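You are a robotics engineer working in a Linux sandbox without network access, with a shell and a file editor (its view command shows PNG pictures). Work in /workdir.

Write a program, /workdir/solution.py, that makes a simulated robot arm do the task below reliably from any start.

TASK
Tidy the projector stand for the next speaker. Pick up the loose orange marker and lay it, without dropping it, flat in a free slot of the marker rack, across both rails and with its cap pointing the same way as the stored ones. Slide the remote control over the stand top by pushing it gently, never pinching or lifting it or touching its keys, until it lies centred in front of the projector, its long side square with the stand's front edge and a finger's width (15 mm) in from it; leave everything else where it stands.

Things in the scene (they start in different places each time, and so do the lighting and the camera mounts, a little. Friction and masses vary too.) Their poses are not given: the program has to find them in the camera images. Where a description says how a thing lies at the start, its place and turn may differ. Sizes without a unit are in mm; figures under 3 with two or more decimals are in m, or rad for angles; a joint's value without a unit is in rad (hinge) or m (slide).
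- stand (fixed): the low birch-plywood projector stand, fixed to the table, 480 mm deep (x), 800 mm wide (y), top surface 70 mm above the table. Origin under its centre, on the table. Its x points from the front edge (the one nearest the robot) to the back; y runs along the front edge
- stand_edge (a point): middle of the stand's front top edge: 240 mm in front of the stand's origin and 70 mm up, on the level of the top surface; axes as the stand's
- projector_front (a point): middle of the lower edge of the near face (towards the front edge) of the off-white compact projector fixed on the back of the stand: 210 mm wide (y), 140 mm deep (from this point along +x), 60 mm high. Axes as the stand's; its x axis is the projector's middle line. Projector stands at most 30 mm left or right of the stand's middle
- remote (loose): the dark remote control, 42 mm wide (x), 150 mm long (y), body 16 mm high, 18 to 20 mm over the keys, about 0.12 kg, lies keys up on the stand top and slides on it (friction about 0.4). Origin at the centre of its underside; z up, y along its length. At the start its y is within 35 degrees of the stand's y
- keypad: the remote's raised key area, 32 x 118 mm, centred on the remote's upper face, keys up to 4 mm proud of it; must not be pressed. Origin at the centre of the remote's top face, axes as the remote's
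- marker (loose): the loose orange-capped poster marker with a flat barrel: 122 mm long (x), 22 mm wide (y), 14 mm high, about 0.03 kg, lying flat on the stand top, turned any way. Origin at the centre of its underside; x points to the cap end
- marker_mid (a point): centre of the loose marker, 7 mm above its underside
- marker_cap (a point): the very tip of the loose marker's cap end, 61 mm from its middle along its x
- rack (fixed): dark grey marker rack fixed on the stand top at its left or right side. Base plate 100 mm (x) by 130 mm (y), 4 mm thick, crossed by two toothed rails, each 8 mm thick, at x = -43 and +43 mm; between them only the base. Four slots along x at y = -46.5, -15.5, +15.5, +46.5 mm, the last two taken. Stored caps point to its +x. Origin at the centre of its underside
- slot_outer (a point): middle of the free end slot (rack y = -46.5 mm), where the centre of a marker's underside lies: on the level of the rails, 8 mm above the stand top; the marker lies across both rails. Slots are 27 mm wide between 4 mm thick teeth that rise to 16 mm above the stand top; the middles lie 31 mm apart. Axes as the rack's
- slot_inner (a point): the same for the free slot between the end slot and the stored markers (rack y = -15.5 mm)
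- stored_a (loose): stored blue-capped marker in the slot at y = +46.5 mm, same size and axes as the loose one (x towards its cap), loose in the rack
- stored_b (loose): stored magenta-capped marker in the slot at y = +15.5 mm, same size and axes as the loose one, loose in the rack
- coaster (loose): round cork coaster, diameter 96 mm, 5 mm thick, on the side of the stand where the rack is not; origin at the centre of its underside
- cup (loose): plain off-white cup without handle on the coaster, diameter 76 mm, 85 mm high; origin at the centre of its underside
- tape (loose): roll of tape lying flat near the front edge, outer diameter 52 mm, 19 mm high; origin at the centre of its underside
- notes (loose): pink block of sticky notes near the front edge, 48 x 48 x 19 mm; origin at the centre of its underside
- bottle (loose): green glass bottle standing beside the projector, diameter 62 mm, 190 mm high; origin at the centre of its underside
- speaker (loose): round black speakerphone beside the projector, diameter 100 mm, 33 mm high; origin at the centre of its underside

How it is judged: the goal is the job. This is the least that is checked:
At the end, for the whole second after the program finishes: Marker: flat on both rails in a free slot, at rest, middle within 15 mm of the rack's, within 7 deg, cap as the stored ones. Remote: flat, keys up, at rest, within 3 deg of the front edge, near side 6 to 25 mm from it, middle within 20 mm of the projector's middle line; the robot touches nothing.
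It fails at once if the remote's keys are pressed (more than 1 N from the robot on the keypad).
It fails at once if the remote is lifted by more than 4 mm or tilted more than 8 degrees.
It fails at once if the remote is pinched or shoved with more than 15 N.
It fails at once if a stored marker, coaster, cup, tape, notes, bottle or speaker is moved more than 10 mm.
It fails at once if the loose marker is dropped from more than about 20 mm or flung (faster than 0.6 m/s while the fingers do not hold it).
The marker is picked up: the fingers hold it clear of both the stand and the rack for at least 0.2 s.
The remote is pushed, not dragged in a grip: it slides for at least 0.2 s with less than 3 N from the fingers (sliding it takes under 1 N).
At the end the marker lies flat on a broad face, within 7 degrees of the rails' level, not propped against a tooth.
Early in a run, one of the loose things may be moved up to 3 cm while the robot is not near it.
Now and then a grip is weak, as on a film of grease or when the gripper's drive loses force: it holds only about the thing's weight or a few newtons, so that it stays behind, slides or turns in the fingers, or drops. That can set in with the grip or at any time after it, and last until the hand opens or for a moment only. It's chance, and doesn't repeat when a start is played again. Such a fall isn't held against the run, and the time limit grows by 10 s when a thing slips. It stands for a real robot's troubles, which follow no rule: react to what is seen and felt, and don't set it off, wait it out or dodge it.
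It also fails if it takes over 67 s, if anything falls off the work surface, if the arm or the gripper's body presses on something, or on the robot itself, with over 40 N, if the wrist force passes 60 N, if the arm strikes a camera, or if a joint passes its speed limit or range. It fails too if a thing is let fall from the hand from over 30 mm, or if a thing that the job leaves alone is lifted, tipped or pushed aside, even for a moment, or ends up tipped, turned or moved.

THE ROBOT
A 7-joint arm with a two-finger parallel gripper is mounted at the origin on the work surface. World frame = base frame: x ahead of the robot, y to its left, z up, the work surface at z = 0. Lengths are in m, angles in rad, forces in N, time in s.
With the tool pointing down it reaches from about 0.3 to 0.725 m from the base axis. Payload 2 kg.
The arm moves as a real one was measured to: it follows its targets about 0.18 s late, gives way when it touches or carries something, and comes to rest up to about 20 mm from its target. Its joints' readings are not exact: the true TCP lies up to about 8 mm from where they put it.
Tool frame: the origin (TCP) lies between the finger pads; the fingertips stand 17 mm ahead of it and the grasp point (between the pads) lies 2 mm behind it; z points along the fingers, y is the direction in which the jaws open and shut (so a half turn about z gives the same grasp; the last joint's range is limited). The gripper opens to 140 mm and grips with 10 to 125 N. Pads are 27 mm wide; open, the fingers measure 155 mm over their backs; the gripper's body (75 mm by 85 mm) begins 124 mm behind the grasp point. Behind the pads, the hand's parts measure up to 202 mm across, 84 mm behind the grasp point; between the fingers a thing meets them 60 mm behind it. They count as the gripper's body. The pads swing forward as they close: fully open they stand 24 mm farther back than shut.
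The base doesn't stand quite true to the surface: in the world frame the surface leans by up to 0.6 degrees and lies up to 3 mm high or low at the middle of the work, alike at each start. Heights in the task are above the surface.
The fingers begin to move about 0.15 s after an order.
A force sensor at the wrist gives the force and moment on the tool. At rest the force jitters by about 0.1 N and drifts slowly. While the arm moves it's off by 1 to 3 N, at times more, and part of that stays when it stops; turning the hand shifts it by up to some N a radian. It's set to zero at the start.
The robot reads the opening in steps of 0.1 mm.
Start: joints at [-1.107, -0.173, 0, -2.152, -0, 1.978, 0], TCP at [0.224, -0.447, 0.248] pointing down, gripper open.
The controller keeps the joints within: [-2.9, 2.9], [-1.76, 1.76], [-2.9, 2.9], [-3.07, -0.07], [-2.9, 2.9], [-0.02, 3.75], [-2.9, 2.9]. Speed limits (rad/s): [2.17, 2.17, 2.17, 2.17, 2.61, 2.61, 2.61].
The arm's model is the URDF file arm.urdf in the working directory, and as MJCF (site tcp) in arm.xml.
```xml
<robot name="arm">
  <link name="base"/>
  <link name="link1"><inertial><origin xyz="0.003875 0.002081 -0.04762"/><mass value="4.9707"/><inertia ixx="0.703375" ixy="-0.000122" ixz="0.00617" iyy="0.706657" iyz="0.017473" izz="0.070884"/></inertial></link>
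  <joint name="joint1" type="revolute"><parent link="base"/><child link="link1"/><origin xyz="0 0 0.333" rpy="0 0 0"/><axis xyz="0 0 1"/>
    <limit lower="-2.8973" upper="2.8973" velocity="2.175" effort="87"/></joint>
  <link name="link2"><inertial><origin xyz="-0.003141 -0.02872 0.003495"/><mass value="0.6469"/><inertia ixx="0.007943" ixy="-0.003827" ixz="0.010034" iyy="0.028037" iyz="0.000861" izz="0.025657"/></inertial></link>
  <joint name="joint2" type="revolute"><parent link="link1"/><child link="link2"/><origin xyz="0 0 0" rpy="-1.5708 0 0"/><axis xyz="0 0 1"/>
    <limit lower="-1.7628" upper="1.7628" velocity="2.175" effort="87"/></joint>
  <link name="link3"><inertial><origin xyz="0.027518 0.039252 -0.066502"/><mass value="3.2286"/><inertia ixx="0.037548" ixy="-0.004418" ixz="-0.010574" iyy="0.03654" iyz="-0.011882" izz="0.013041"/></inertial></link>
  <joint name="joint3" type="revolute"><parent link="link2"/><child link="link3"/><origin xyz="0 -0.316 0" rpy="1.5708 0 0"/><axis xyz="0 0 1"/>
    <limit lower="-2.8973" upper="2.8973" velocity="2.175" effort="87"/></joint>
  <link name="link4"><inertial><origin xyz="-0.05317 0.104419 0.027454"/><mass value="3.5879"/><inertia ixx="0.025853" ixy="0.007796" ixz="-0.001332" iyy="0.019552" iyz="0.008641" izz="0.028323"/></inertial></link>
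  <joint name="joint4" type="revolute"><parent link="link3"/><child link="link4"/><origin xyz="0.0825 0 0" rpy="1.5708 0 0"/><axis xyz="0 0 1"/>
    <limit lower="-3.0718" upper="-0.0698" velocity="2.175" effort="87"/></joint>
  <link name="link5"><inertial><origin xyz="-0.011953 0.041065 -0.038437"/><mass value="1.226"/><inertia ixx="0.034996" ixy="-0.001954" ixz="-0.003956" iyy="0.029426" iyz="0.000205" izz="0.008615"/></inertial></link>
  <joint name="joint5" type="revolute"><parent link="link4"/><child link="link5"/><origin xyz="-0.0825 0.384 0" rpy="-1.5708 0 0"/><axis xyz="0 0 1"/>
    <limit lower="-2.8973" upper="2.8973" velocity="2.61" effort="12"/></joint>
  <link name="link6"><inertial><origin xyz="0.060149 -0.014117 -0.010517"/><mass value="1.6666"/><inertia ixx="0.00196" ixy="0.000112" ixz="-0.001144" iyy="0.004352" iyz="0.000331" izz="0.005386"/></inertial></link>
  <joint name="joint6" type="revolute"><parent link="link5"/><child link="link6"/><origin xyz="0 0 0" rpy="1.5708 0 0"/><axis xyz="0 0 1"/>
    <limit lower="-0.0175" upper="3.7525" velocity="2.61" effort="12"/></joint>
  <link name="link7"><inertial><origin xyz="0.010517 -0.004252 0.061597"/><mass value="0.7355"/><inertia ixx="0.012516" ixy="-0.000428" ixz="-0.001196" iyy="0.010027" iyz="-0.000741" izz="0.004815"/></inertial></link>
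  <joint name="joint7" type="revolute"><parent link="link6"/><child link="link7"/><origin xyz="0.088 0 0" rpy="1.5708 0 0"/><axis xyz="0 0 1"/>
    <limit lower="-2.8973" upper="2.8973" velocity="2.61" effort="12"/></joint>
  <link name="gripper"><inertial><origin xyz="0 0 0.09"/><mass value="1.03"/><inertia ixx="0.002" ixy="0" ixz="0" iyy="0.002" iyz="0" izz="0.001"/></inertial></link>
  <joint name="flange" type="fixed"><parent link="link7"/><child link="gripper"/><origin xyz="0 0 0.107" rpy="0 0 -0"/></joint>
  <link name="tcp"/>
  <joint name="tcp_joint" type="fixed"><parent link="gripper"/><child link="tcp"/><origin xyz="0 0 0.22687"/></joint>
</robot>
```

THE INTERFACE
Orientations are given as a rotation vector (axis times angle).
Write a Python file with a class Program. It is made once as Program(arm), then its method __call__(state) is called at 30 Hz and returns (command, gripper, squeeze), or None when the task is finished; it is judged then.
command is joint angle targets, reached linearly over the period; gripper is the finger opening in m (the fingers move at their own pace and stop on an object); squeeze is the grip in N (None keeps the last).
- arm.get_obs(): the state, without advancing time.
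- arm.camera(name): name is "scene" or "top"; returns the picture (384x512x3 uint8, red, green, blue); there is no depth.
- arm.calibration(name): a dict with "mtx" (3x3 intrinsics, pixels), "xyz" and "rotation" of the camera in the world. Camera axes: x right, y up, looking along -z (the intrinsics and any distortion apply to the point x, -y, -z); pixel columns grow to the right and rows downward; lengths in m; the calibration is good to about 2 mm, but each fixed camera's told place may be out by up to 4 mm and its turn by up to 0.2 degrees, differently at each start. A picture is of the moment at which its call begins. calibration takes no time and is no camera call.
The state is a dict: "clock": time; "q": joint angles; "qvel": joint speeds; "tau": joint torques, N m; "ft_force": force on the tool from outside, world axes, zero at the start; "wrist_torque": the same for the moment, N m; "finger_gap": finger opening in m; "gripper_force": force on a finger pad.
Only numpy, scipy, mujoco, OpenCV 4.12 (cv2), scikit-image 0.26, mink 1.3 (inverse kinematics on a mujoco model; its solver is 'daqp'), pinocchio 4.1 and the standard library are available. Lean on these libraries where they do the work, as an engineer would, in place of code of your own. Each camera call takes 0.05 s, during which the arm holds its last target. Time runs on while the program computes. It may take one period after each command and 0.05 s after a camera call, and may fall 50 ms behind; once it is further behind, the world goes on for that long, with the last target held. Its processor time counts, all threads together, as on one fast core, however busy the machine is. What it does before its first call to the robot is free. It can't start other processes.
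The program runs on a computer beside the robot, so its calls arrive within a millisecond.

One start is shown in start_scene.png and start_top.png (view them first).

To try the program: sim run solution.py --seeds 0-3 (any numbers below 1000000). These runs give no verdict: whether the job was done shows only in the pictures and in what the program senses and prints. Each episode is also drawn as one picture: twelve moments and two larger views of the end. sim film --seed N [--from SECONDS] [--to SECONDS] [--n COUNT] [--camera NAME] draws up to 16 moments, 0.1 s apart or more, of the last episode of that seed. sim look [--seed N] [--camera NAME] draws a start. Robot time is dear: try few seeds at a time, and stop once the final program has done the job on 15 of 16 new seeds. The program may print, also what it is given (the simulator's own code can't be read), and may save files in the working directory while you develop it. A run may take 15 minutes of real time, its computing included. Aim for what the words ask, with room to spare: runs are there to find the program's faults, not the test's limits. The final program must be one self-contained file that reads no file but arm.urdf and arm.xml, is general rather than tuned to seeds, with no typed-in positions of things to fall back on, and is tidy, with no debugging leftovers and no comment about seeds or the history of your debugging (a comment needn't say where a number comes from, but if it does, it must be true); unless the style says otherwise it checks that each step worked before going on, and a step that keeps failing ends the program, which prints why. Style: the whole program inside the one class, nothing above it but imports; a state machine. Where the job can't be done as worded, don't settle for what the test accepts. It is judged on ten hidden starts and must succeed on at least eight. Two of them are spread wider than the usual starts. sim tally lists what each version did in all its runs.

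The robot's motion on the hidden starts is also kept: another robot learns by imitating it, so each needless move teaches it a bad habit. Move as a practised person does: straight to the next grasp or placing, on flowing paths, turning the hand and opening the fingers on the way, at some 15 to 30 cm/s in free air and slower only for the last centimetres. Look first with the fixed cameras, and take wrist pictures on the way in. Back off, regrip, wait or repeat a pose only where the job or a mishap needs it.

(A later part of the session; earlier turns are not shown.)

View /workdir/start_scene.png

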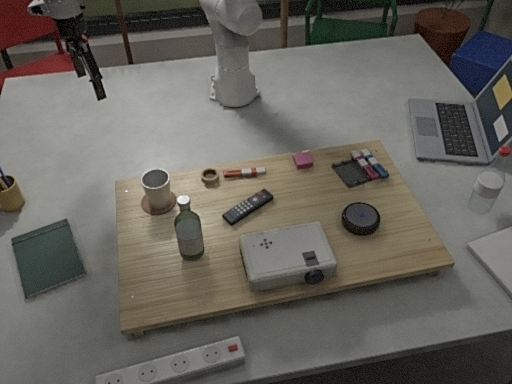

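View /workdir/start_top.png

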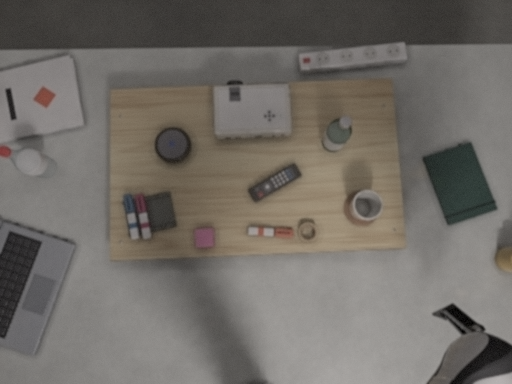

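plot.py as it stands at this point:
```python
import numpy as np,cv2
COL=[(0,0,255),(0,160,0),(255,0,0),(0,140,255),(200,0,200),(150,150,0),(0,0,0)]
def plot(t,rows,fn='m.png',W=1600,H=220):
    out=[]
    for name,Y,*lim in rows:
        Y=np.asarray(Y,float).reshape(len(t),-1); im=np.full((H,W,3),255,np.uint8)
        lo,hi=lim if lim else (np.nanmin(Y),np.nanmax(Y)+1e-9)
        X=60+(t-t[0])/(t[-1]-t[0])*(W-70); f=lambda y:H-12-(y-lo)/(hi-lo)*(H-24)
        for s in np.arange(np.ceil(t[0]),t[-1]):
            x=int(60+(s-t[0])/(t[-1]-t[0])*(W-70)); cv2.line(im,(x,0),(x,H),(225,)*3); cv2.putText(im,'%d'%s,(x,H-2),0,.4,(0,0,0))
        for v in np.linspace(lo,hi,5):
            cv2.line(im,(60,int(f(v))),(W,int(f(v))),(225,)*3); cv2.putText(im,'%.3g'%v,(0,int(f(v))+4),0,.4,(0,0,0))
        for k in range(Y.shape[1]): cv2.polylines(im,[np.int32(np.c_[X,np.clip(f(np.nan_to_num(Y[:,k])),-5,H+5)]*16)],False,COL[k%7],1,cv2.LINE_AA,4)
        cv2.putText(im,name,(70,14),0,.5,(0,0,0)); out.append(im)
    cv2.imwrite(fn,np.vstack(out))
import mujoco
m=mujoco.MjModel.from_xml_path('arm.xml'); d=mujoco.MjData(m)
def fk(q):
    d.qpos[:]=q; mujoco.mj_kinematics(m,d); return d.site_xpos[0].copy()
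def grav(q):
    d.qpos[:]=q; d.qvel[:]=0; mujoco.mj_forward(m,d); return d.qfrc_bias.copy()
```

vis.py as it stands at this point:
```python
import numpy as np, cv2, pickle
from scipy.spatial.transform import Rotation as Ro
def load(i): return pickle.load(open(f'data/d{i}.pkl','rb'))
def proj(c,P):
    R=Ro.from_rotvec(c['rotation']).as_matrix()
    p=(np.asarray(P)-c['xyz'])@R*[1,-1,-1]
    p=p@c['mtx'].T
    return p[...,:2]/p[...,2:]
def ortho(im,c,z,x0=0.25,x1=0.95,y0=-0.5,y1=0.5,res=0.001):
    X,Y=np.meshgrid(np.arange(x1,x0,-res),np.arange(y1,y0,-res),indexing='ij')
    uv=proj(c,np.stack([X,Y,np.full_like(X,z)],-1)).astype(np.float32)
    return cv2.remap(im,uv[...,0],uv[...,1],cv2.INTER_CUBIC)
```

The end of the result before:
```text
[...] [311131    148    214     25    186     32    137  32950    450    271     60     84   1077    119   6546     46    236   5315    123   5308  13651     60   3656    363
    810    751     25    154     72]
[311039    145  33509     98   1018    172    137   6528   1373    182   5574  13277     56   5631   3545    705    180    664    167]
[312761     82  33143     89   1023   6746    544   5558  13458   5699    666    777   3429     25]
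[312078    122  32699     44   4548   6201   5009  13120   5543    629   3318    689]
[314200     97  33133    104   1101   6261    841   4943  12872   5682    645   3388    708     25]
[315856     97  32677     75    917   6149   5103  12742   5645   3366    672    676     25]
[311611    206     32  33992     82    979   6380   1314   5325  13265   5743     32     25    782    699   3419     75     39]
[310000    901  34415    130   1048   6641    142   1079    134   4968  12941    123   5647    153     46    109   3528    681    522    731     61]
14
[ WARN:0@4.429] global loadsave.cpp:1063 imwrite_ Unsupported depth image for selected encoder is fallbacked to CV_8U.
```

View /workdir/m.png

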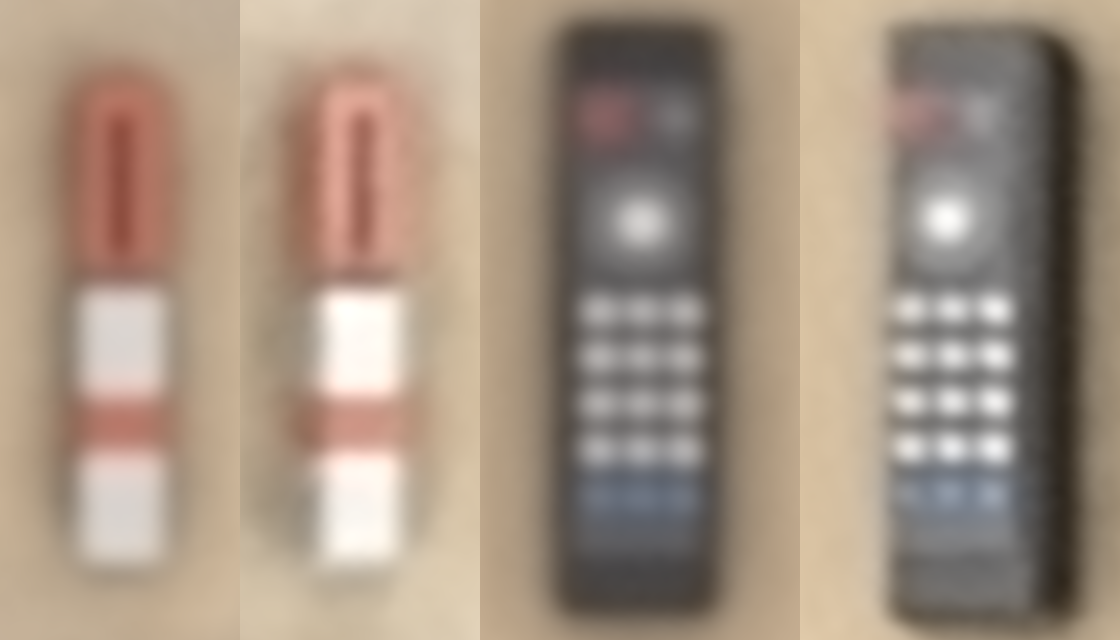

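```bash
cd /workdir; cat > off.py <<'E'
"""Offline stand-in for the arm (identified law), for servo tuning."""
import numpy as np, mujoco, collections
class Arm:
    def __init__(s,fs=1.,delay=.068,bs=1.):
        m=s.m=mujoco.MjModel.from_xml_path('arm.xml'); m.opt.timestep=1/600; m.opt.gravity[:]=0; m.opt.noslip_iterations=5; m.opt.integrator=3
        m.dof_frictionloss[:]=np.array([.76,1.12,.8,1.,.45,.57,.5])*fs; m.dof_damping[:]=[.5,.2,.2,.1,0,0,0]
        s.bias=np.array([-.45,-2.,-.2,1.18,0,-.09,0])*bs
        s.d=mujoco.MjData(m); s.d.qpos[:]=[-1.107,-.173,0,-2.152,0,1.978,0]; s.c=s.d.qpos.copy()
        s.buf=collections.deque([s.c]*int(delay*600)); s.J=np.zeros((6,7)); mujoco.mj_forward(m,s.d)
    def run(s,c,n):
        c0=s.c; d=s.d
        for i in range(n):
            s.buf.append(c0+(c-c0)*(i+1)/n); e=s.buf.popleft()-d.qpos
            mujoco.mj_jacBody(s.m,d,s.J[:3],s.J[3:],8); J=s.J
            d.qfrc_applied[:]=J.T@(np.repeat([400,15],3)*(J@e)-np.repeat([37,2],3)*(J@d.qvel))+np.array([40,30,50,25,35,25,10])*e-np.array([4,6,5,5,3,2,1])*d.qvel-s.bias
            mujoco.mj_step(s.m,d)
        s.c=c.copy()
    def get_obs(s): return dict(clock=s.d.time,q=s.d.qpos.copy(),qvel=s.d.qvel+np.random.randn(7)*.001,ft_force=np.zeros(3),finger_gap=.05,gripper_force=0.)
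    def camera(s,n): s.run(s.c,30)
E
cat > tune.py <<'E'
from off import *; from plot import *; import mink,itertools,sys
from scipy.interpolate import interp1d
M=mujoco.MjModel.from_xml_path('arm.xml'); cf=mink.Configuration(M); ft=mink.FrameTask('tcp','site',1,1); pt=mink.PostureTask(M,[0,0,.03,0,0,0,0]); pt.set_target(np.zeros(7))
cf.update(np.array([-1.107,-.173,0,-2.152,0,1.978,0]))
def ik(p):
    c,n=np.cos(p[3]),np.sin(p[3]); R=np.array([[c,n,0],[n,-c,0],[0,0,-1]])
    ft.set_target(mink.SE3.from_rotation_and_translation(mink.SO3.from_matrix(R),p[:3]))
    for _ in range(3): cf.integrate_inplace(mink.solve_ik(cf,[ft,pt],1,'daqp',damping=1e-6,limits=[]),1)
    return cf.q.copy()
W=[([.224,-.447,.248,-1.107],.3),([.47,.04,.12,1.],2.6),([.473,.036,.087,1.],1),([.473,.036,.091,1],.3),([.473,.036,.091,1],.3),([.473,.036,.125,1],.5),([.52,-.31,.125,0],2),([.521,-.306,.11,0.01],.5),([.521,-.308,.11,0.0],.5),([.521,-.308,.095,0.0],.8),([.521,-.308,.095,0.0],.4),([.521,-.308,.14,0.0],.5),([.7,0,.13,.5],2),([.7,0,.09,.5],.6),([.5,0.03,.09,0],3.5),([.5,0.03,.09,0],1)]
ts=[];qs=[];t=0;a=np.array(W[0][0])
for p,T in W:
    p=np.array(p)
    for i in range(int(T*60)):
        u=i/int(T*60); ts.append(t);t+=1/60; qs.append(ik(a+(p-a)*(10*u**3-15*u**4+6*u**5)))
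    a=p
from scipy.interpolate import CubicSpline
S=CubicSpline(ts,qs); END=t-.2
pics=[1,1.6,2.7,5.5,6.3,7,7.5,8,12.5,13,13.4,13.8,14.2,14.6,15]
dd=mujoco.MjData(M)
def trial(kp,ki,kd,e0,v0,fc,lead,**kw):
    A=Arm(**kw); I=np.zeros(7); L=[]; pk=list(pics); tp=0; J=np.zeros((6,7)); Mm=np.zeros((7,7))
    Fc=np.array([.76,1.12,.8,1.,.45,.57,.5])*fc
    while A.d.time<END:
        if pk and A.d.time>pk[0]: pk.pop(0); A.camera(0)
        st=A.get_obs(); t=st['clock']; dt=t-tp; tp=t
        q,v,a=S(t),S(t,1),S(t,2); tl=max(t-.1,0); e=S(tl)-st['q']; de=S(tl,1)-st['qvel']
        dd.qpos[:]=q; mujoco.mj_forward(M,dd); mujoco.mj_jacBody(M,dd,J[:3],J[3:],8); mujoco.mj_mulM(M,dd,Mm[0],a)
        K=J.T@(np.repeat([400,15],3)[:,None]*J)+np.diag([40,30,50,25,35,25,10]); D=J.T@(np.repeat([37,2],3)[:,None]*J)+np.diag([4,6,5,5,3,2,1])
        I+=ki*dt*(K@e)
        tau=D@v+Mm[0]+Fc*np.tanh(v/v0+e/e0)+I+np.array([-.45,-2.,-.2,1.18,0,-.09,0])
        c=q+kp*e+kd*de+np.linalg.solve(K,tau)
        if pk and t+1/30>pk[0]: c=c+lead*v
        L.append(np.r_[t,(fk(st['q'])-fk(S(tl)))*1e3,np.degrees(e[6]-e[0]-e[2]),st['qvel']]); A.run(c,20)
    return np.array(L)
def cost(x):
    c=0
    for kw in (dict(),dict(fs=1.25,bs=.7,delay=.08),dict(fs=.75,bs=1.3,delay=.06)):
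        L=trial(*x,**kw); k=((L[:,0]>2.8)&(L[:,0]<4.6))|((L[:,0]>7)&(L[:,0]<9.3))|(L[:,0]>12)
        c+=np.sqrt((L[k,1:5]**2).sum(1).mean())+.2*np.sqrt((L[:,1:5]**2).sum(1).mean())
    return c/3
if __name__=='__main__':
    from multiprocessing import Pool
    G=list(itertools.product([0,.4,.9],[1,2.5],[0,.06,.12],[.003,.008],[.006],[.9],[.04]))
    r=Pool(4).map(cost,G)
    for i in np.argsort(r)[:14]: print(G[i],round(r[i],2))
    x=G[np.argmin(r)]; L=trial(*x); L2=trial(*x,fs=.75,bs=1.3,delay=.08)
    plot(L[:,0],[('e',L[:,1:5]),('v',L[:,5:],-.1,.1),('e2',L2[:,1:5]),('v',L2[:,5:],-.1,.1)])
E
time OMP_NUM_THREADS=1 python tune.py
```

View /workdir/m.png

```text
(0.9, 2.5, 0.06, 0.003, 0.006, 0.9, 0.04) 1.01
(0.9, 2.5, 0.12, 0.003, 0.006, 0.9, 0.04) 1.03
(0.9, 2.5, 0.06, 0.008, 0.006, 0.9, 0.04) 1.06
(0.9, 1, 0.06, 0.003, 0.006, 0.9, 0.04) 1.06
(0.9, 1, 0.06, 0.008, 0.006, 0.9, 0.04) 1.1
(0.9, 2.5, 0.12, 0.008, 0.006, 0.9, 0.04) 1.1
(0.9, 1, 0.12, 0.003, 0.006, 0.9, 0.04) 1.1
(0.9, 1, 0.12, 0.008, 0.006, 0.9, 0.04) 1.14
(0.4, 2.5, 0.12, 0.003, 0.006, 0.9, 0.04) 1.16
(0.4, 2.5, 0.06, 0.003, 0.006, 0.9, 0.04) 1.16
(0.9, 1, 0, 0.003, 0.006, 0.9, 0.04) 1.18
(0.4, 2.5, 0.12, 0.008, 0.006, 0.9, 0.04) 1.2
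(0.9, 1, 0, 0.008, 0.006, 0.9, 0.04) 1.21
(0.4, 2.5, 0.06, 0.008, 0.006, 0.9, 0.04) 1.21

real	0m14.785s
user	0m41.895s
sys	0m0.228s
```

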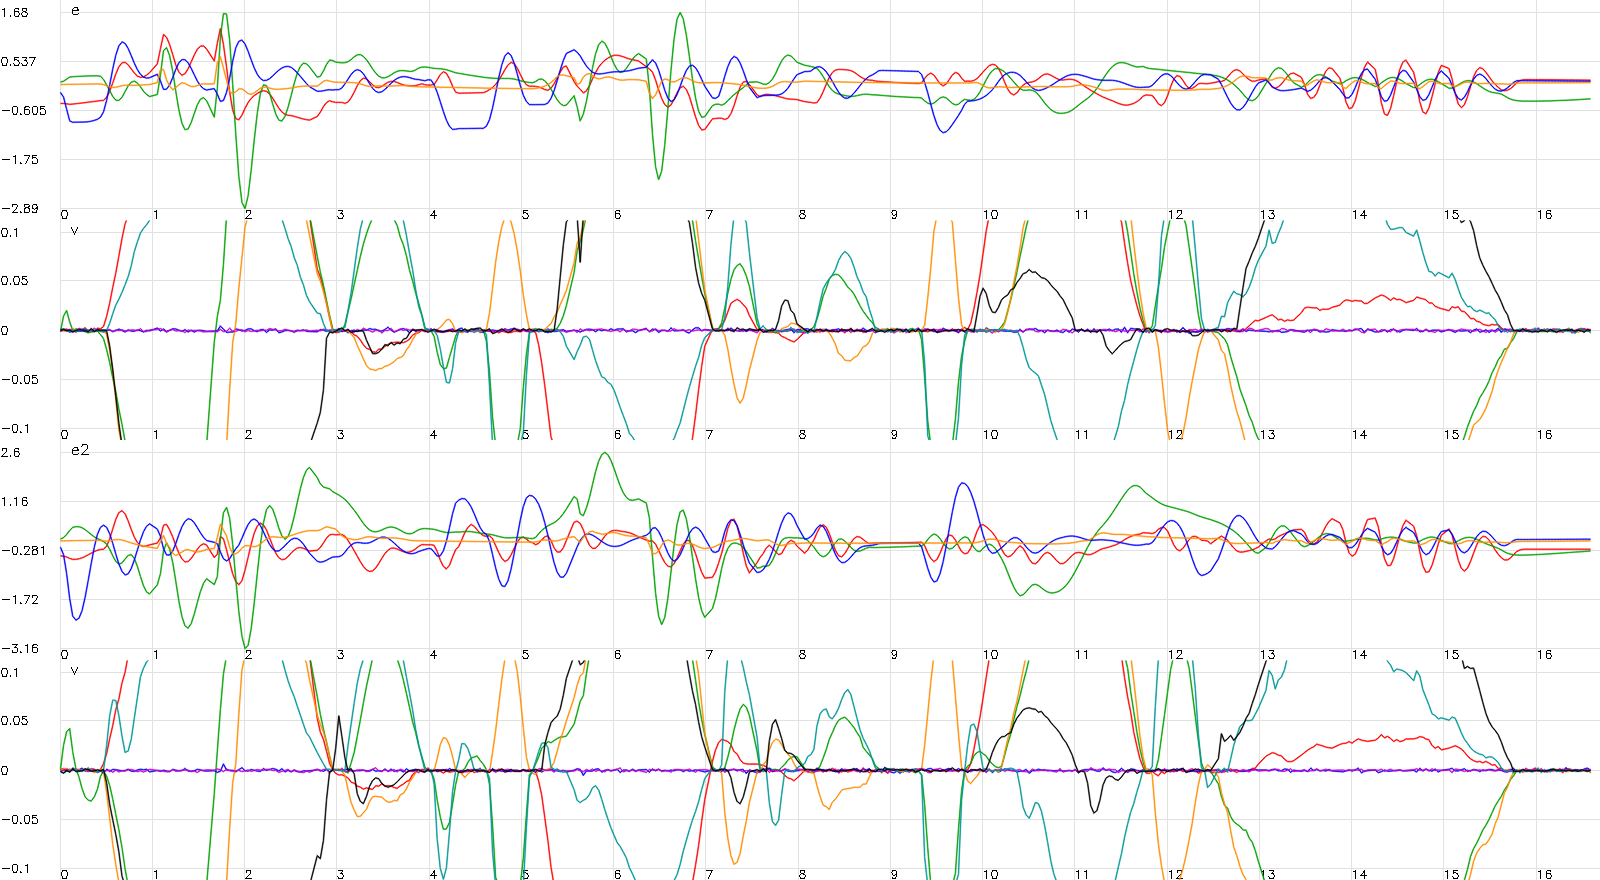

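```bash
cd /workdir; cat > p_head.py <<'E'
import cv2
import mink
import mujoco
import numpy as np
from numpy.polynomial import Polynomial
from scipy import ndimage
from scipy.optimize import least_squares
from scipy.spatial.transform import Rotation


class Program:
    """Racks the loose marker, then pushes the remote to the stand's front edge.

    A state machine: each state is a generator that yields once per control period and returns
    the name of the next state.

    Poses are (x, y, z, yaw) in the stand's frame, whose origin is the middle of its top surface.
    The hand's pose is that of the point between the tips of the shut fingers. Both cameras are
    registered to the stand at the start. The arm hides its work from the top camera, so the
    scene camera guides the hand, and touch gives its height.
    """

    # Things (m)
    STAND_DEPTH, STAND_WIDTH, STAND_HEIGHT = 0.48, 0.8, 0.07
    MARKER_WIDTH, MARKER_HALF_LENGTH = 0.022, 0.061
    REMOTE_HALF = np.array([0.021, 0.075])
    FREE_SLOTS = (-0.0465, -0.0155)
    RAIL_TOP, TOOTH_TOP = 0.008, 0.016
    EDGE_GAP = 0.015

    # Hand (m, N)
    TIP_AHEAD, PAD_HALF_WIDTH = 0.017, 0.0135
    GRASP_OPENING, RACK_OPENING, PUSH_OPENING = 0.052, 0.038, 0.085
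    SQUEEZE, TOUCH_FORCE = 20.0, 3.0

    # Motion (m, s)
    XY, Z, YAW, FLAT = (0, 1), (2,), (3,), (0, 1, 3)
    TRAVEL_HEIGHT, PUSH_HEIGHT, GRIP_HEIGHT = 0.04, 0.006, 0.002
    TRAVEL_SPEED, PUSH_SPEED, TOUCH_SPEED, TURN_SPEED = 0.2, 0.06, 0.022, 1.1
    TIME_LIMIT, TRIES = 65.0, 4

    # The arm's controller, identified from its joint torques
    DELAY = 0.1
    FLANGE_STIFFNESS, FLANGE_DAMPING = np.repeat([400.0, 15.0], 3), np.repeat([37.0, 2.0], 3)
    JOINT_STIFFNESS = np.diag([40.0, 30.0, 50.0, 25.0, 35.0, 25.0, 10.0])
    JOINT_DAMPING = np.diag([4.0, 6.0, 5.0, 5.0, 3.0, 2.0, 1.0])
    JOINT_FRICTION = np.array([0.7, 1.0, 0.7, 0.9, 0.4, 0.5, 0.45])
    JOINT_LOAD = np.array([-0.45, -2.0, -0.2, 1.2, 0.0, -0.1, 0.0])

    # Colours as (red - green, green - blue) over brightness
    HUES = {"wood": (0.04, 0.05), "grey": (0.005, 0.005), "orange": (0.15, 0.04),
            "pink": (0.14, -0.06), "blue": (-0.06, -0.05), "green": (-0.045, 0.03)}
    PAINTS = ("cap", "barrel", "clip", "body", "keypad", "keys", "dial", "rail", "finger")
    SHARPNESS = {"top": 0.9, "scene": 0.4}  # width of an edge in pixels
    CELL = 0.002                            # grid of the stand's plan view
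E
cat > p_vis.py <<'E'

    # ------------------------------------------------------------------ geometry

    @staticmethod
    def _frame(x=0.0, y=0.0, z=0.0, yaw=0.0, pitch=0.0):
        c, s, cp, sp = np.cos(yaw), np.sin(yaw), np.cos(pitch), np.sin(pitch)
        return np.array([[c * cp, -s, c * sp, x], [s * cp, c, s * sp, y],
                         [-sp, 0.0, cp, z], [0.0, 0.0, 0.0, 1.0]])

    @staticmethod
    def _rigid(position, rotation):
        frame = np.eye(4)
        frame[:3, :3], frame[:3, 3] = Rotation.from_rotvec(rotation).as_matrix(), position
        return frame

    @staticmethod
    def _wrap(angle):
        return (angle + np.pi) % (2 * np.pi) - np.pi

    def _beside(self, pose, x, y=0.0, z=0.0):
        """The pose shifted along its own axes."""
        return np.append((self._frame(*pose[:4]) @ [x, y, z, 1.0])[:3], pose[3])

    def _relative(self, pose, base):
        """The pose in the axes of another."""
        local = np.linalg.solve(self._frame(*base[:4]), np.append(pose[:3], 1.0))
        return np.append(local[:3], self._wrap(pose[3] - base[3]))

    @staticmethod
    def _project(matrix, points):
        image = points @ matrix[:, :3].T + matrix[:, 3]
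        return image[..., :2] / image[..., 2:]

    @staticmethod
    def _tip_retreat(gap):
        """How far the fingertips stand back at this opening: they swing on 100 mm links."""
        return 0.1 * (1 - np.sqrt(1 - (gap / 0.2 - 0.049) ** 2))

    # ------------------------------------------------------------------ shapes of the things

    def _box(self, xs, ys, zs, *paints):
        """Faces of a box, cut at xs into stripes: corners (anticlockwise) and a colour index each."""
        (y0, y1), (z0, z1) = np.array(ys) / 1000, np.array(zs) / 1000
        xs = np.array(xs) / 1000
        quads, colours = [], []
        for stripe, paint in enumerate(paints):
            x0, x1 = xs[stripe:stripe + 2]
            faces = [[(x0, y0, z1), (x1, y0, z1), (x1, y1, z1), (x0, y1, z1)],
                     [(x0, y0, z0), (x1, y0, z0), (x1, y0, z1), (x0, y0, z1)],
                     [(x1, y1, z0), (x0, y1, z0), (x0, y1, z1), (x1, y1, z1)],
                     [(x0, y1, z0), (x0, y0, z0), (x0, y0, z1), (x0, y1, z1)],
                     [(x1, y0, z0), (x1, y1, z0), (x1, y1, z1), (x1, y0, z1)]]
            for side in [0, 1, 2] + [3] * (stripe == 0) + [4] * (stripe == len(paints) - 1):
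                quads.append(faces[side])
                colours.append(5 * self.PAINTS.index(paint) + side)
        return np.array(quads), np.array(colours)

    def _make_shapes(self):
        """Each thing as a list of boxes (in mm), those that may hide others first."""
        box = self._box
        rails = []
        for x in (43, -43):
            rails += [box((x - 4, x + 4), (y - 2, y + 2), (8, 16), "rail") for y in (-62, -31, 0)]
            rails.append(box((x - 4, x + 4), (-64, 64), (4, 8), "rail"))
        return {
            "marker": [box((16, 52), (-3, 3), (14, 14.5), "clip"),
                       box((-61, -33, -20, 9, 61), (-11, 11), (0, 14),
                           "barrel", "cap", "barrel", "cap")],
            "remote": [box((-15, 15), (-38, 7), (17, 18), "keys"),
                       box((-7, 7), (18, 32), (17, 18), "dial"),
                       box((-16, 16), (-59, 59), (16, 17), "keypad"),
                       box((-21, 21), (-75, 75), (0, 16), "body")],
            "rack": rails + [box((-50, 50), (-65, 65), (0, 4), "body")],
            "stored": [box((-70, 70), (0, 85), (0, 24), "body")],
            "projector": [box((0, 140), (-105, 105), (0, 60), "body")],
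            "bottle": [box((-20, 20), (-20, 20), (140, 196), "body"),
                       box((-34, 34), (-36, 36), (0, 145), "body")],
            "finger": [box((-11, 11), (-3.3, 3.3), (0, 38), "finger")],
            "knuckle": [box((-20, 20), (-14, 14), (36, 130), "finger")],
        }

    def _make_patterns(self):
        """Each thing's colours from above, as probe points (x, y, index of the hue)."""
        def patch(hue, xs, ys):
            return [(x / 1000, y / 1000, list(self.HUES).index(hue)) for x in xs for y in ys]

        patterns = {
            "marker": patch("orange", (35, 15, 55, -26), (0,)) + patch("orange", (22, 48), (-7, 7))
            + patch("grey", (2, -11, -42, -55), (-6, 6)),
            "remote": patch("grey", (0,), (0,)) + patch("grey", (-16, 16), (-69, -25, 25, 69))
            + patch("wood", (-28, 28), (-60, 0, 60)) + patch("wood", (0,), (-82, 82)),
            "rack": patch("blue", (35, 20, 50), (46.5,)) + patch("pink", (20, 35, 50), (15.5,))
            + patch("grey", (-44, 0, 44), (-60, -20)) + patch("grey", (-5, -45), (15.5, 46.5))
            + patch("wood", (-40, 0, 40), (-71,)) + patch("wood", (-57, 57), (-55, -20)),
            "notes": patch("pink", (0, -20, 20), (0, -20, 20))
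            + patch("wood", (-29, 29), (-18, 18)) + patch("wood", (-18, 18), (-29, 29)),
            "projector": patch("grey", (20, 70, 110), (0, -99, 99))
            + patch("wood", (40, 70, 110), (-113, 113)) + patch("wood", (-22,), (-70, 0, 70))
            + patch("grey", (-6,), (-70, 70)),
            "bottle": patch("green", (0, -16), (0, -12, 12)) + patch("green", (0,), (-23, 23))
            + patch("green", (-24,), (0,)),
        }
        return {name: np.array(probes) for name, probes in patterns.items()}

    def _fingers(self, hand, gap, part="finger"):
        lift = self._tip_retreat(gap)
        return [(part, self._frame(*self._beside(hand, 0.0, side * (gap / 2 + 0.0033), lift)))
                for side in (-1, 1)]

    # ------------------------------------------------------------------ vision

    def _plan_view(self, camera, image, height):
        """The picture as seen straight down on the stand, true to scale at this height."""
        to_stand = np.array([[0, self.CELL, -self.STAND_DEPTH / 2],
                             [self.CELL, 0, -self.STAND_WIDTH / 2], [0, 0, height], [0, 0, 1]])
        size = round(self.STAND_WIDTH / self.CELL) + 1, round(self.STAND_DEPTH / self.CELL) + 1
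        return cv2.warpPerspective(image, self.cameras[camera] @ to_stand, size,
                                   flags=cv2.INTER_LINEAR | cv2.WARP_INVERSE_MAP)

    def _cell_position(self, cells):
        return cells * self.CELL - [self.STAND_DEPTH / 2, self.STAND_WIDTH / 2]

    @staticmethod
    def _hue(colours):
        red, green, blue = np.moveaxis(colours, -1, 0)
        brightness = np.maximum(red + green + blue, 0) + 20
        return (red - green) / brightness, (green - blue) / brightness

    def _classify(self, colours):
        """Index of the nearest hue."""
        first, second = self._hue(colours)
        return np.argmin([(first - a) ** 2 + (second - b) ** 2 for a, b in self.HUES.values()], 0)

    def _find_stand(self, images):
        """Fits the stand's outline in both pictures, correcting the cameras' told poses with it.

        Sets the stand's frame and the cameras' projections from it; returns whether it fitted.
        """
        told = {name: self.arm.calibration(name) for name in images}

        def cameras(x):
            stand, matrices = self._rigid(x[:3], x[3:6]), {}
            for (name, c), error in zip(told.items(), x[6:].reshape(-1, 6)):
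                pose = self._rigid(c["xyz"], c["rotation"]) @ self._rigid(error[:3], error[3:])
                matrices[name] = c["mtx"] @ np.diag([1, -1, -1]) @ np.linalg.solve(pose, stand)[:3]
            return matrices

        prior = np.zeros(18)
        prior[2] = self.STAND_HEIGHT
        wood = self._classify(cv2.GaussianBlur(images["top"], (0, 0), 1.5)) == 0
        wood = cv2.morphologyEx(wood.astype(np.uint8), cv2.MORPH_OPEN, np.ones((5, 5)))
        outlines = cv2.findContours(wood, cv2.RETR_EXTERNAL, cv2.CHAIN_APPROX_SIMPLE)[0]
        if not outlines:
            return False
        to_plane = np.linalg.inv(cameras(prior)["top"][:, [0, 1, 3]])
        outline = max(outlines, key=cv2.contourArea).astype(np.float32)
        prior[:2], _, degrees = cv2.minAreaRect(cv2.perspectiveTransform(outline, to_plane))
        prior[5] = np.radians((degrees + 45) % 90 - 45)
        spread = np.r_[1, 1, 0.003, 0.01, 0.01, 1, np.tile(np.repeat([0.0025, 0.002], 3), 2)]
        corners = np.array([[-1, -1, 0], [-1, 1, 0], [1, 1, 0], [1, -1, 0], [-1, -1, 0]]) \
            * [self.STAND_DEPTH / 2, self.STAND_WIDTH / 2, 0]
        # The scene camera sees the board's side below the back edge, so that edge is left out.
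        sides = [("top", k) for k in range(4)] + [("scene", k) for k in (0, 1, 3)]

        def lines(x):
            ends = {name: self._project(matrix, corners) for name, matrix in cameras(x).items()}
            return [ends[name][k:k + 2] for name, k in sides]

        def misfit(x):
            pixels = [(points - a) @ [a[1] - b[1], b[0] - a[0]] / np.linalg.norm(b - a)
                      for points, (a, b) in zip(edges, lines(x))]
            return np.r_[2 * np.concatenate(pixels), (x - prior) / spread]

        x = prior
        for reach in (10, 3):
            edges = [self._wood_edge(images[name], *ends, reach)
                     for (name, _), ends in zip(sides, lines(x))]
            fit = least_squares(misfit, x, loss="soft_l1", x_scale=np.minimum(spread, 0.003),
                                max_nfev=7)
            x = fit.x
        self.stand, self.cameras = self._rigid(x[:3], x[3:6]), cameras(x)
        return np.median(np.abs(fit.fun)) < 1.5

    @staticmethod
    def _wood_edge(image, start, end, reach):
        """Points where the wood's colour ends, within reach (pixels) of a line."""
        along = (end - start) / np.linalg.norm(end - start)
        across = np.array([-along[1], along[0]])
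        across *= np.sign(across @ (start - np.array(image.shape[1::-1]) / 2))
        points = np.linspace(start, end, 42)[1:-1]
        steps = np.arange(-reach - 2, reach + 2.1, 0.25)
        grid = points[:, None, None] + steps[:, None, None] * across \
            + np.arange(-2, 3)[:, None] * along
        warmth = ndimage.map_coordinates(image[..., 0] - image[..., 2], grid.T[::-1], order=1,
                                         mode="nearest").mean(0)
        drop = -ndimage.gaussian_filter1d(warmth, 3, axis=0, order=1)[8:-8]
        peak = np.maximum(drop - 0.7 * drop.max(0), 0) + 1e-9
        found = points + (steps[8:-8] @ peak / peak.sum(0))[:, None] * across
        return found[drop.max(0) >= 0.4 * np.median(drop.max(0))]

    def _search(self, thing, camera, image, height, degrees):
        """Rough pose of a thing anywhere on the stand, from its colours, or None."""
        hues = self._classify(self._plan_view(camera, image, height))
        probes = self.patterns[thing]
        border = 80
        hues = np.pad(hues, border)
        seeds = cv2.erode((hues == probes[0, 2]).astype(np.uint8), np.ones((2, 2)))
        cells = 2 * np.argwhere(seeds[::2, ::2])
        if not len(cells):
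            return None
        yaws = np.radians(degrees)
        arms = (probes[:, :2] - probes[0, :2]) @ [1, 1j] * np.exp(1j * yaws)[:, None] / self.CELL
        jumps = (np.rint(arms.real) * hues.shape[1] + np.rint(arms.imag)).astype(int)
        flat, starts = hues.astype(np.int8).ravel(), cells @ [hues.shape[1], 1]
        score = np.zeros((len(cells), len(yaws)), np.int8)
        for jump, hue in zip(jumps.T, probes[:, 2]):
            score += flat.take(starts[:, None] + jump, mode="clip") == int(hue)
        if score.max() < 0.65 * len(probes):
            return None
        cell, turn = np.nonzero(score == score.max())
        near = np.linalg.norm(cells[cell] - cells[cell[len(cell) // 2]], axis=1) < 10
        yaw = np.angle(np.exp(1j * yaws[turn[near]]).mean())
        x, y = self._cell_position(cells[cell[near]].mean(0) - border)
        return self._beside([x, y, 0.0, yaw], *-probes[0, :2])

    def _find_tape(self, image):
        """The tape has the wood's colour: it shows as a light ring around a dark one."""
        plan = self._plan_view("top", image, 0.017)
        offsets = np.arange(-16, 17) * self.CELL
        radius = np.hypot(offsets[:, None], offsets)
        ring = np.interp(radius, [0, 0.008, 0.014, 0.021, 0.028, 0.033], [0, 0, -1, 1, -0.4, 0])
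        match = cv2.matchTemplate(np.log(plan.sum(2) + 20), np.float32(ring), cv2.TM_CCOEFF_NORMED)
        wooden = cv2.blur(np.float32(self._classify(plan) == 0), (27, 27))[16:-16, 16:-16] > 0.9
        match = np.where(wooden, match, 0)[:len(match) // 2]
        if match.max() < 0.3:
            return None
        cell = np.array(np.unravel_index(match.argmax(), match.shape)) + 16
        return np.append(self._cell_position(cell), [0.0, 0.0])

    def _render(self, camera, bodies, pixels, blur):
        """Share of each pixel that each colour covers, and the share left clear."""
        matrix = self.cameras[camera]
        eye = -np.linalg.solve(matrix[:, :3], matrix[:, 3])
        cover = np.zeros((5 * len(self.PAINTS), pixels.shape[1]), np.float32)
        clear = np.ones(pixels.shape[1], np.float32)
        for shape, frame in sorted(bodies, key=lambda b: np.linalg.norm(b[1][:2, 3] - eye[:2])):
            for quads, colours in self.shapes[shape]:
                corners = self._project(matrix @ frame, quads) @ [1, 1j]
                edges = corners[:, [1, 2, 3, 0]] - corners
                facing = (edges[:, 0].conj() * edges[:, 1]).imag < 0
                inward = -1j * edges[facing] / np.abs(edges[facing])
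                lines = np.stack([inward.real, inward.imag,
                                  -(inward.conj() * corners[facing]).real], -1)
                inside = np.tanh(np.float32(lines * 0.85 / blur) @ pixels)
                shares = np.maximum(inside[:, :2] + inside[:, 2:], 0).prod(1) * (clear / 4)
                for colour, share in zip(colours[facing], shares):
                    cover[colour] += share
                clear = np.maximum(clear - shares.sum(0), 0)
        return cover, clear

    def _patch(self, camera, bodies, hidden, margin):
        """Pixels (column, row, 1) on and around the bodies, less those behind the hidden ones."""
        def outline(things):
            mask = np.zeros((384, 512), np.uint8)
            for shape, frame in things:
                for quads, _ in self.shapes[shape]:
                    corners = self._project(self.cameras[camera] @ frame, quads.reshape(-1, 3))
                    cv2.fillConvexPoly(mask, cv2.convexHull(np.int32(np.rint(corners))), 1)
            return mask

        disc = cv2.getStructuringElement(cv2.MORPH_ELLIPSE, (2 * margin + 1,) * 2)
        rows, columns = np.nonzero(cv2.dilate(outline(bodies), disc) > outline(hidden))
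        return np.array([columns, rows, np.ones_like(rows)])

    def _fit(self, images, bodies, guess, spread, hidden=(), backdrop=None, blurs=(1.8, 0.7)):
        """Adjusts the parameters of bodies(parameters) until their drawing matches the pictures.

        The colours of faces and background are solved for at each step. Differences in the
        wood's own colour count little, as shadows make them. The guess holds with the given
        spread. Returns the parameters and the colours of each paint's top face.
        """
        x, spread = np.array(guess, float), np.array(spread, float)
        wood = np.array([0.65, 0.58, 0.49])
        unshade = np.float32(np.eye(3) - 0.75 * np.outer(wood, wood))
        tops = {}
        for blur in blurs:
            views = []
            for camera, image in images.items():
                pixels = self._patch(camera, bodies(x), hidden, int(2 + 2 * blur))
                if blur > 1:
                    pixels = pixels[:, (pixels[0] + pixels[1]) % 2 == 0]
                if pixels.shape[1] < 50:
                    continue
                at = pixels[1], pixels[0]
                seen = cv2.GaussianBlur(image, (0, 0), blur)[at] @ unshade
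                ground = np.ones((1, len(seen)), np.float32)
                if backdrop is not None:
                    ground = np.vstack([ground, cv2.GaussianBlur(backdrop, (0, 0), blur)[at].T / 30])
                views.append((camera, np.float32(pixels), seen, ground, np.ones(len(seen))))
            for _ in range(4):
                normal, slope = np.diag(spread ** -2), (guess - x) / spread ** 2
                for camera, pixels, seen, ground, weight in views:
                    width = np.hypot(blur, self.SHARPNESS[camera])

                    def layers(parameters):
                        cover, clear = self._render(camera, bodies(parameters), pixels, width)
                        return np.vstack([cover, ground * clear])

                    every = layers(x)
                    used = np.flatnonzero(np.abs(every).sum(1) > 1)
                    basis = every[used].astype(float)
                    solve = np.linalg.solve((basis * weight) @ basis.T + 0.01 * np.eye(len(used)),
                                            basis * weight)
                    colours = solve @ seen
                    residual = seen - basis.T @ colours
                    size = (residual ** 2).sum(1)
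                    noise = np.median(size) + 0.5
                    weight[:] = 1 / (1 + size / (6 * noise))
                    change = np.array([(layers(x + step)[used] - basis).T @ colours / step.sum()
                                       for step in np.diag(np.full(len(x), 3e-4))])
                    change -= basis.T @ (solve @ change)
                    weighted = (change * weight[:, None]).reshape(len(x), -1) / (5 * noise)
                    normal += weighted @ change.reshape(len(x), -1).T
                    slope += weighted @ residual.ravel()
                    tops = {self.PAINTS[i // 5]: np.linalg.solve(unshade, colour)
                            for i, colour in zip(used, colours)
                            if i % 5 == 0 and i < 5 * len(self.PAINTS)}
                step = np.linalg.solve(normal, slope)
                x += step
                if np.all(np.abs(step) < 0.3 * blur * np.sqrt(np.diag(np.linalg.inv(normal)))):
                    break
        return x, tops

    def _is(self, tops, paint, hue):
        return paint in tops and list(self.HUES)[self._classify(tops[paint])] == hue

    def _refine(self, thing, pose, images, hidden=(), backdrop=None):
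        """Exact pose of a thing that lies flat, and its colours."""
        (x, y, yaw), tops = self._fit(
            images, lambda p: [(thing, self._frame(p[0], p[1], pose[2], p[2]))],
            pose[[0, 1, 3]], [0.01, 0.01, 0.15], hidden, backdrop)
        return np.array([x, y, pose[2], yaw]), tops
E
cat > tv.py <<'E'
import time,sys
exec(open('p_head.py').read()+open('p_vis.py').read())
from vis import load
np.set_printoptions(suppress=True,precision=1,linewidth=200)
U=np.array([1e3,1e3,1e3,57.3]); D={};out=[]
for i in range(14):
    d=load(i); p=Program(); p.shapes=p._make_shapes(); p.patterns=p._make_patterns()
    p.arm=type('A',(),{'calibration':staticmethod(lambda n:d['cal'][n])})
    ims={n:np.float32(d['im'][n][0]) for n in('top','scene')}
    t=time.process_time(); ok=p._find_stand(ims); T=[time.process_time()-t]; R={}
    for th,h,dg in[('marker',.014,np.arange(0,360,6)),('remote',.016,np.arange(-60,61,5)),('rack',.01,np.arange(0,360,5)),('notes',.019,np.arange(-45,45,6)),('projector',.06,[0]),('bottle',.125,[0])]:
        t=time.process_time(); R[th]=p._search(th,'top',ims['top'],h,dg); T.append(time.process_time()-t)
    R['tape']=p._find_tape(ims['top'])
    print(i,ok,np.array(T)*1e3,*[(k[:3],None if v is None else (v*U)[[0,1,3]].round().tolist()) for k,v in R.items()])
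    s='   '
    for th in('marker','remote','rack','projector'):
        hid=[('bottle',p._frame(*R['bottle']))]+([('stored',p._frame(*R['rack']))] if th=='rack' else [])
        t=time.process_time(); a,ta=p._refine(th,R[th],{'top':ims['top']},hid); b,tb=p._refine(th,R[th],{'scene':ims['scene']},hid)
        s+=' %s %s %s %dms'%(th,((a-R[th])*U)[[0,1,3]],((b-a)*U)[[0,1,3]],(time.process_time()-t)*500); D.setdefault(th,[]).append(p._relative(b,a)*U)
    print(s)
    im=cv2.resize(d['im']['scene'][0][110:290,90:450,::-1],None,fx=1.75,fy=1.75)
    px=p._patch('scene',[('bottle',p._frame(*R['bottle']))],[],0); m=np.zeros((384,512),np.uint8); m[px[1],px[0]]=1
    cv2.drawContours(im,cv2.findContours(cv2.resize(m[110:290,90:450],None,fx=1.75,fy=1.75),0,1)[0],-1,(0,0,255))
    for k in('tape','notes'):
        if R[k] is not None: cv2.circle(im,np.int32((p._project(p.cameras['scene'],R[k][:3]+[0,0,.019])-[90,110])*1.75),2,(255,0,0),-1)
    out.append(im)
np.set_printoptions(precision=2)
for k,v in D.items(): print(k,np.mean(v,0),np.std(v,0))
cv2.imwrite('m.png',np.vstack([np.hstack(out[i*3:i*3+3]) for i in range(4)]))
E
OMP_NUM_THREADS=1 OPENBLAS_NUM_THREADS=1 python tv.py
```

View /workdir/m.png

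```text
0 True [105.8  10.1  15.9  11.3  11.5  12.4  12.7] ('mar', [-174.0, -21.0, -50.0]) ('rem', [-32.0, -14.0, 25.0]) ('rac', [-105.0, 285.0, -15.0]) ('not', [-180.0, 142.0, 3.0]) ('pro', [88.0, 24.0, 0.0]) ('bot', [62.0, -204.0, 0.0]) ('tap', [-178.0, -140.0, 0.0])
    marker [-0.2 -0.9  1.1] [2.5 1.6 1.8] 18ms remote [-10.9  28.7  -2.4] [ 6.2 -4.8 -0.6] 30ms rack [-1.4 -2.7  1.4] [-0.2 -0.9  0.3] 36ms projector [ 3.8 -1.2 -1. ] [-5.6 -0.4  1.7] 34ms
1 True [98.2 11.4 16.  12.7 11.4 11.4 11.2] ('mar', [-173.0, 23.0, -142.0]) ('rem', [-38.0, 30.0, 20.0]) ('rac', [-119.0, -287.0, 0.0]) ('not', [-176.0, -139.0, -9.0]) ('pro', [86.0, -4.0, 0.0]) ('bot', [72.0, -203.0, 0.0]) ('tap', [-170.0, 142.0, 0.0])
    marker [-1.7  0.2  1.8] [ 2.2 -2.6 -1.3] 19ms remote [ 0.9 -1.7  2.1] [3.7 0.2 0.2] 25ms rack [ 0.1 -4.8  1. ] [ 2.3 -0.8 -0.6] 35ms projector [12.6  6.4  0.1] [-16.2  -8.3   0.6] 29ms
2 True [87.5 10.3 13.3  9.5  9.5  9.5  9.7] ('mar', [-175.0, -3.0, -131.0]) ('rem', [-152.0, 328.0, 0.0]) ('rac', [-123.0, 294.0, -10.0]) ('not', [-196.0, 136.0, 3.0]) ('pro', [91.0, 13.0, 0.0]) ('bot', [67.0, -192.0, 0.0]) ('tap', None)
    marker [ 0.4 -0.1  0.7] [ 1.   0.4 -1.7] 18ms remote [-1.8 -7.8 -1.7] [9.3 2.5 7.4] 32ms rack [ 1.4 -2.4  0. ] [-0.  -0.9 -0.2] 35ms projector [16.3  1.2  1.7] [-20.8  -1.5  -1.6] 32ms
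3 True [90.4 10.5 13.   8.5  7.6  7.7  7.8] ('mar', [-177.0, -27.0, 34.0]) ('rem', [-29.0, -47.0, -9.0]) ('rac', [-122.0, 293.0, -0.0]) ('not', [-171.0, -143.0, -9.0]) ('pro', [86.0, -4.0, 0.0]) ('bot', [66.0, -196.0, 0.0]) ('tap', [-178.0, 140.0, 0.0])
    marker [ 0.3 -0.1 -0.5] [ 0.5 -0.5  1.1] 16ms remote [ 1.  -0.1  1.7] [ 0.  -0.3  1.1] 26ms rack [ 1.3 -2.5  1.3] [-0.5 -1.3 -0.5] 34ms projector [7.5 1.1 0.2] [-12.6  -2.   -0.1] 35ms
4 True [94.2 11.9 16.6 10.6 10.5  9.4  4.8] ('mar', [-174.0, -38.0, 122.0]) ('rem', [-45.0, 57.0, -8.0]) ('rac', [-111.0, -279.0, -5.0]) ('not', [-180.0, -140.0, 9.0]) ('pro', [92.0, -8.0, 0.0]) ('bot', [69.0, -219.0, 0.0]) ('tap', None)
    marker [-0.7  0.9 -1.1] [ 0.4 -0.3  0.9] 15ms remote [ 1.1 -2.8 -1.1] [ 4.   0.3 -0.6] 29ms rack [ 0.1 -7.6  3.6] [-0.4 -0.7  0.3] 43ms projector [10.3  1.1  1.8] [-17.4  -0.7  -1.3] 33ms
5 True [97.5 11.3 14.9  8.7  6.9  7.9  5.9] ('mar', [-181.0, 29.0, -88.0]) ('rem', [-112.0, -332.0, 0.0]) ('rac', [-123.0, 300.0, -8.0]) ('not', [-196.0, 140.0, 12.0]) ('pro', [82.0, -6.0, 0.0]) ('bot', None) ('tap', [-188.0, -142.0, 0.0])
Traceback (most recent call last):
  File "/workdir/tv.py", line 17, in <module>
    hid=[('bottle',p._frame(*R['bottle']))]+([('stored',p._frame(*R['rack']))] if th=='rack' else [])
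                   ~~~~~~~~^^^^^^^^^^^^^^
TypeError: __main__.Program._frame() argument after * must be an iterable, not NoneType
```

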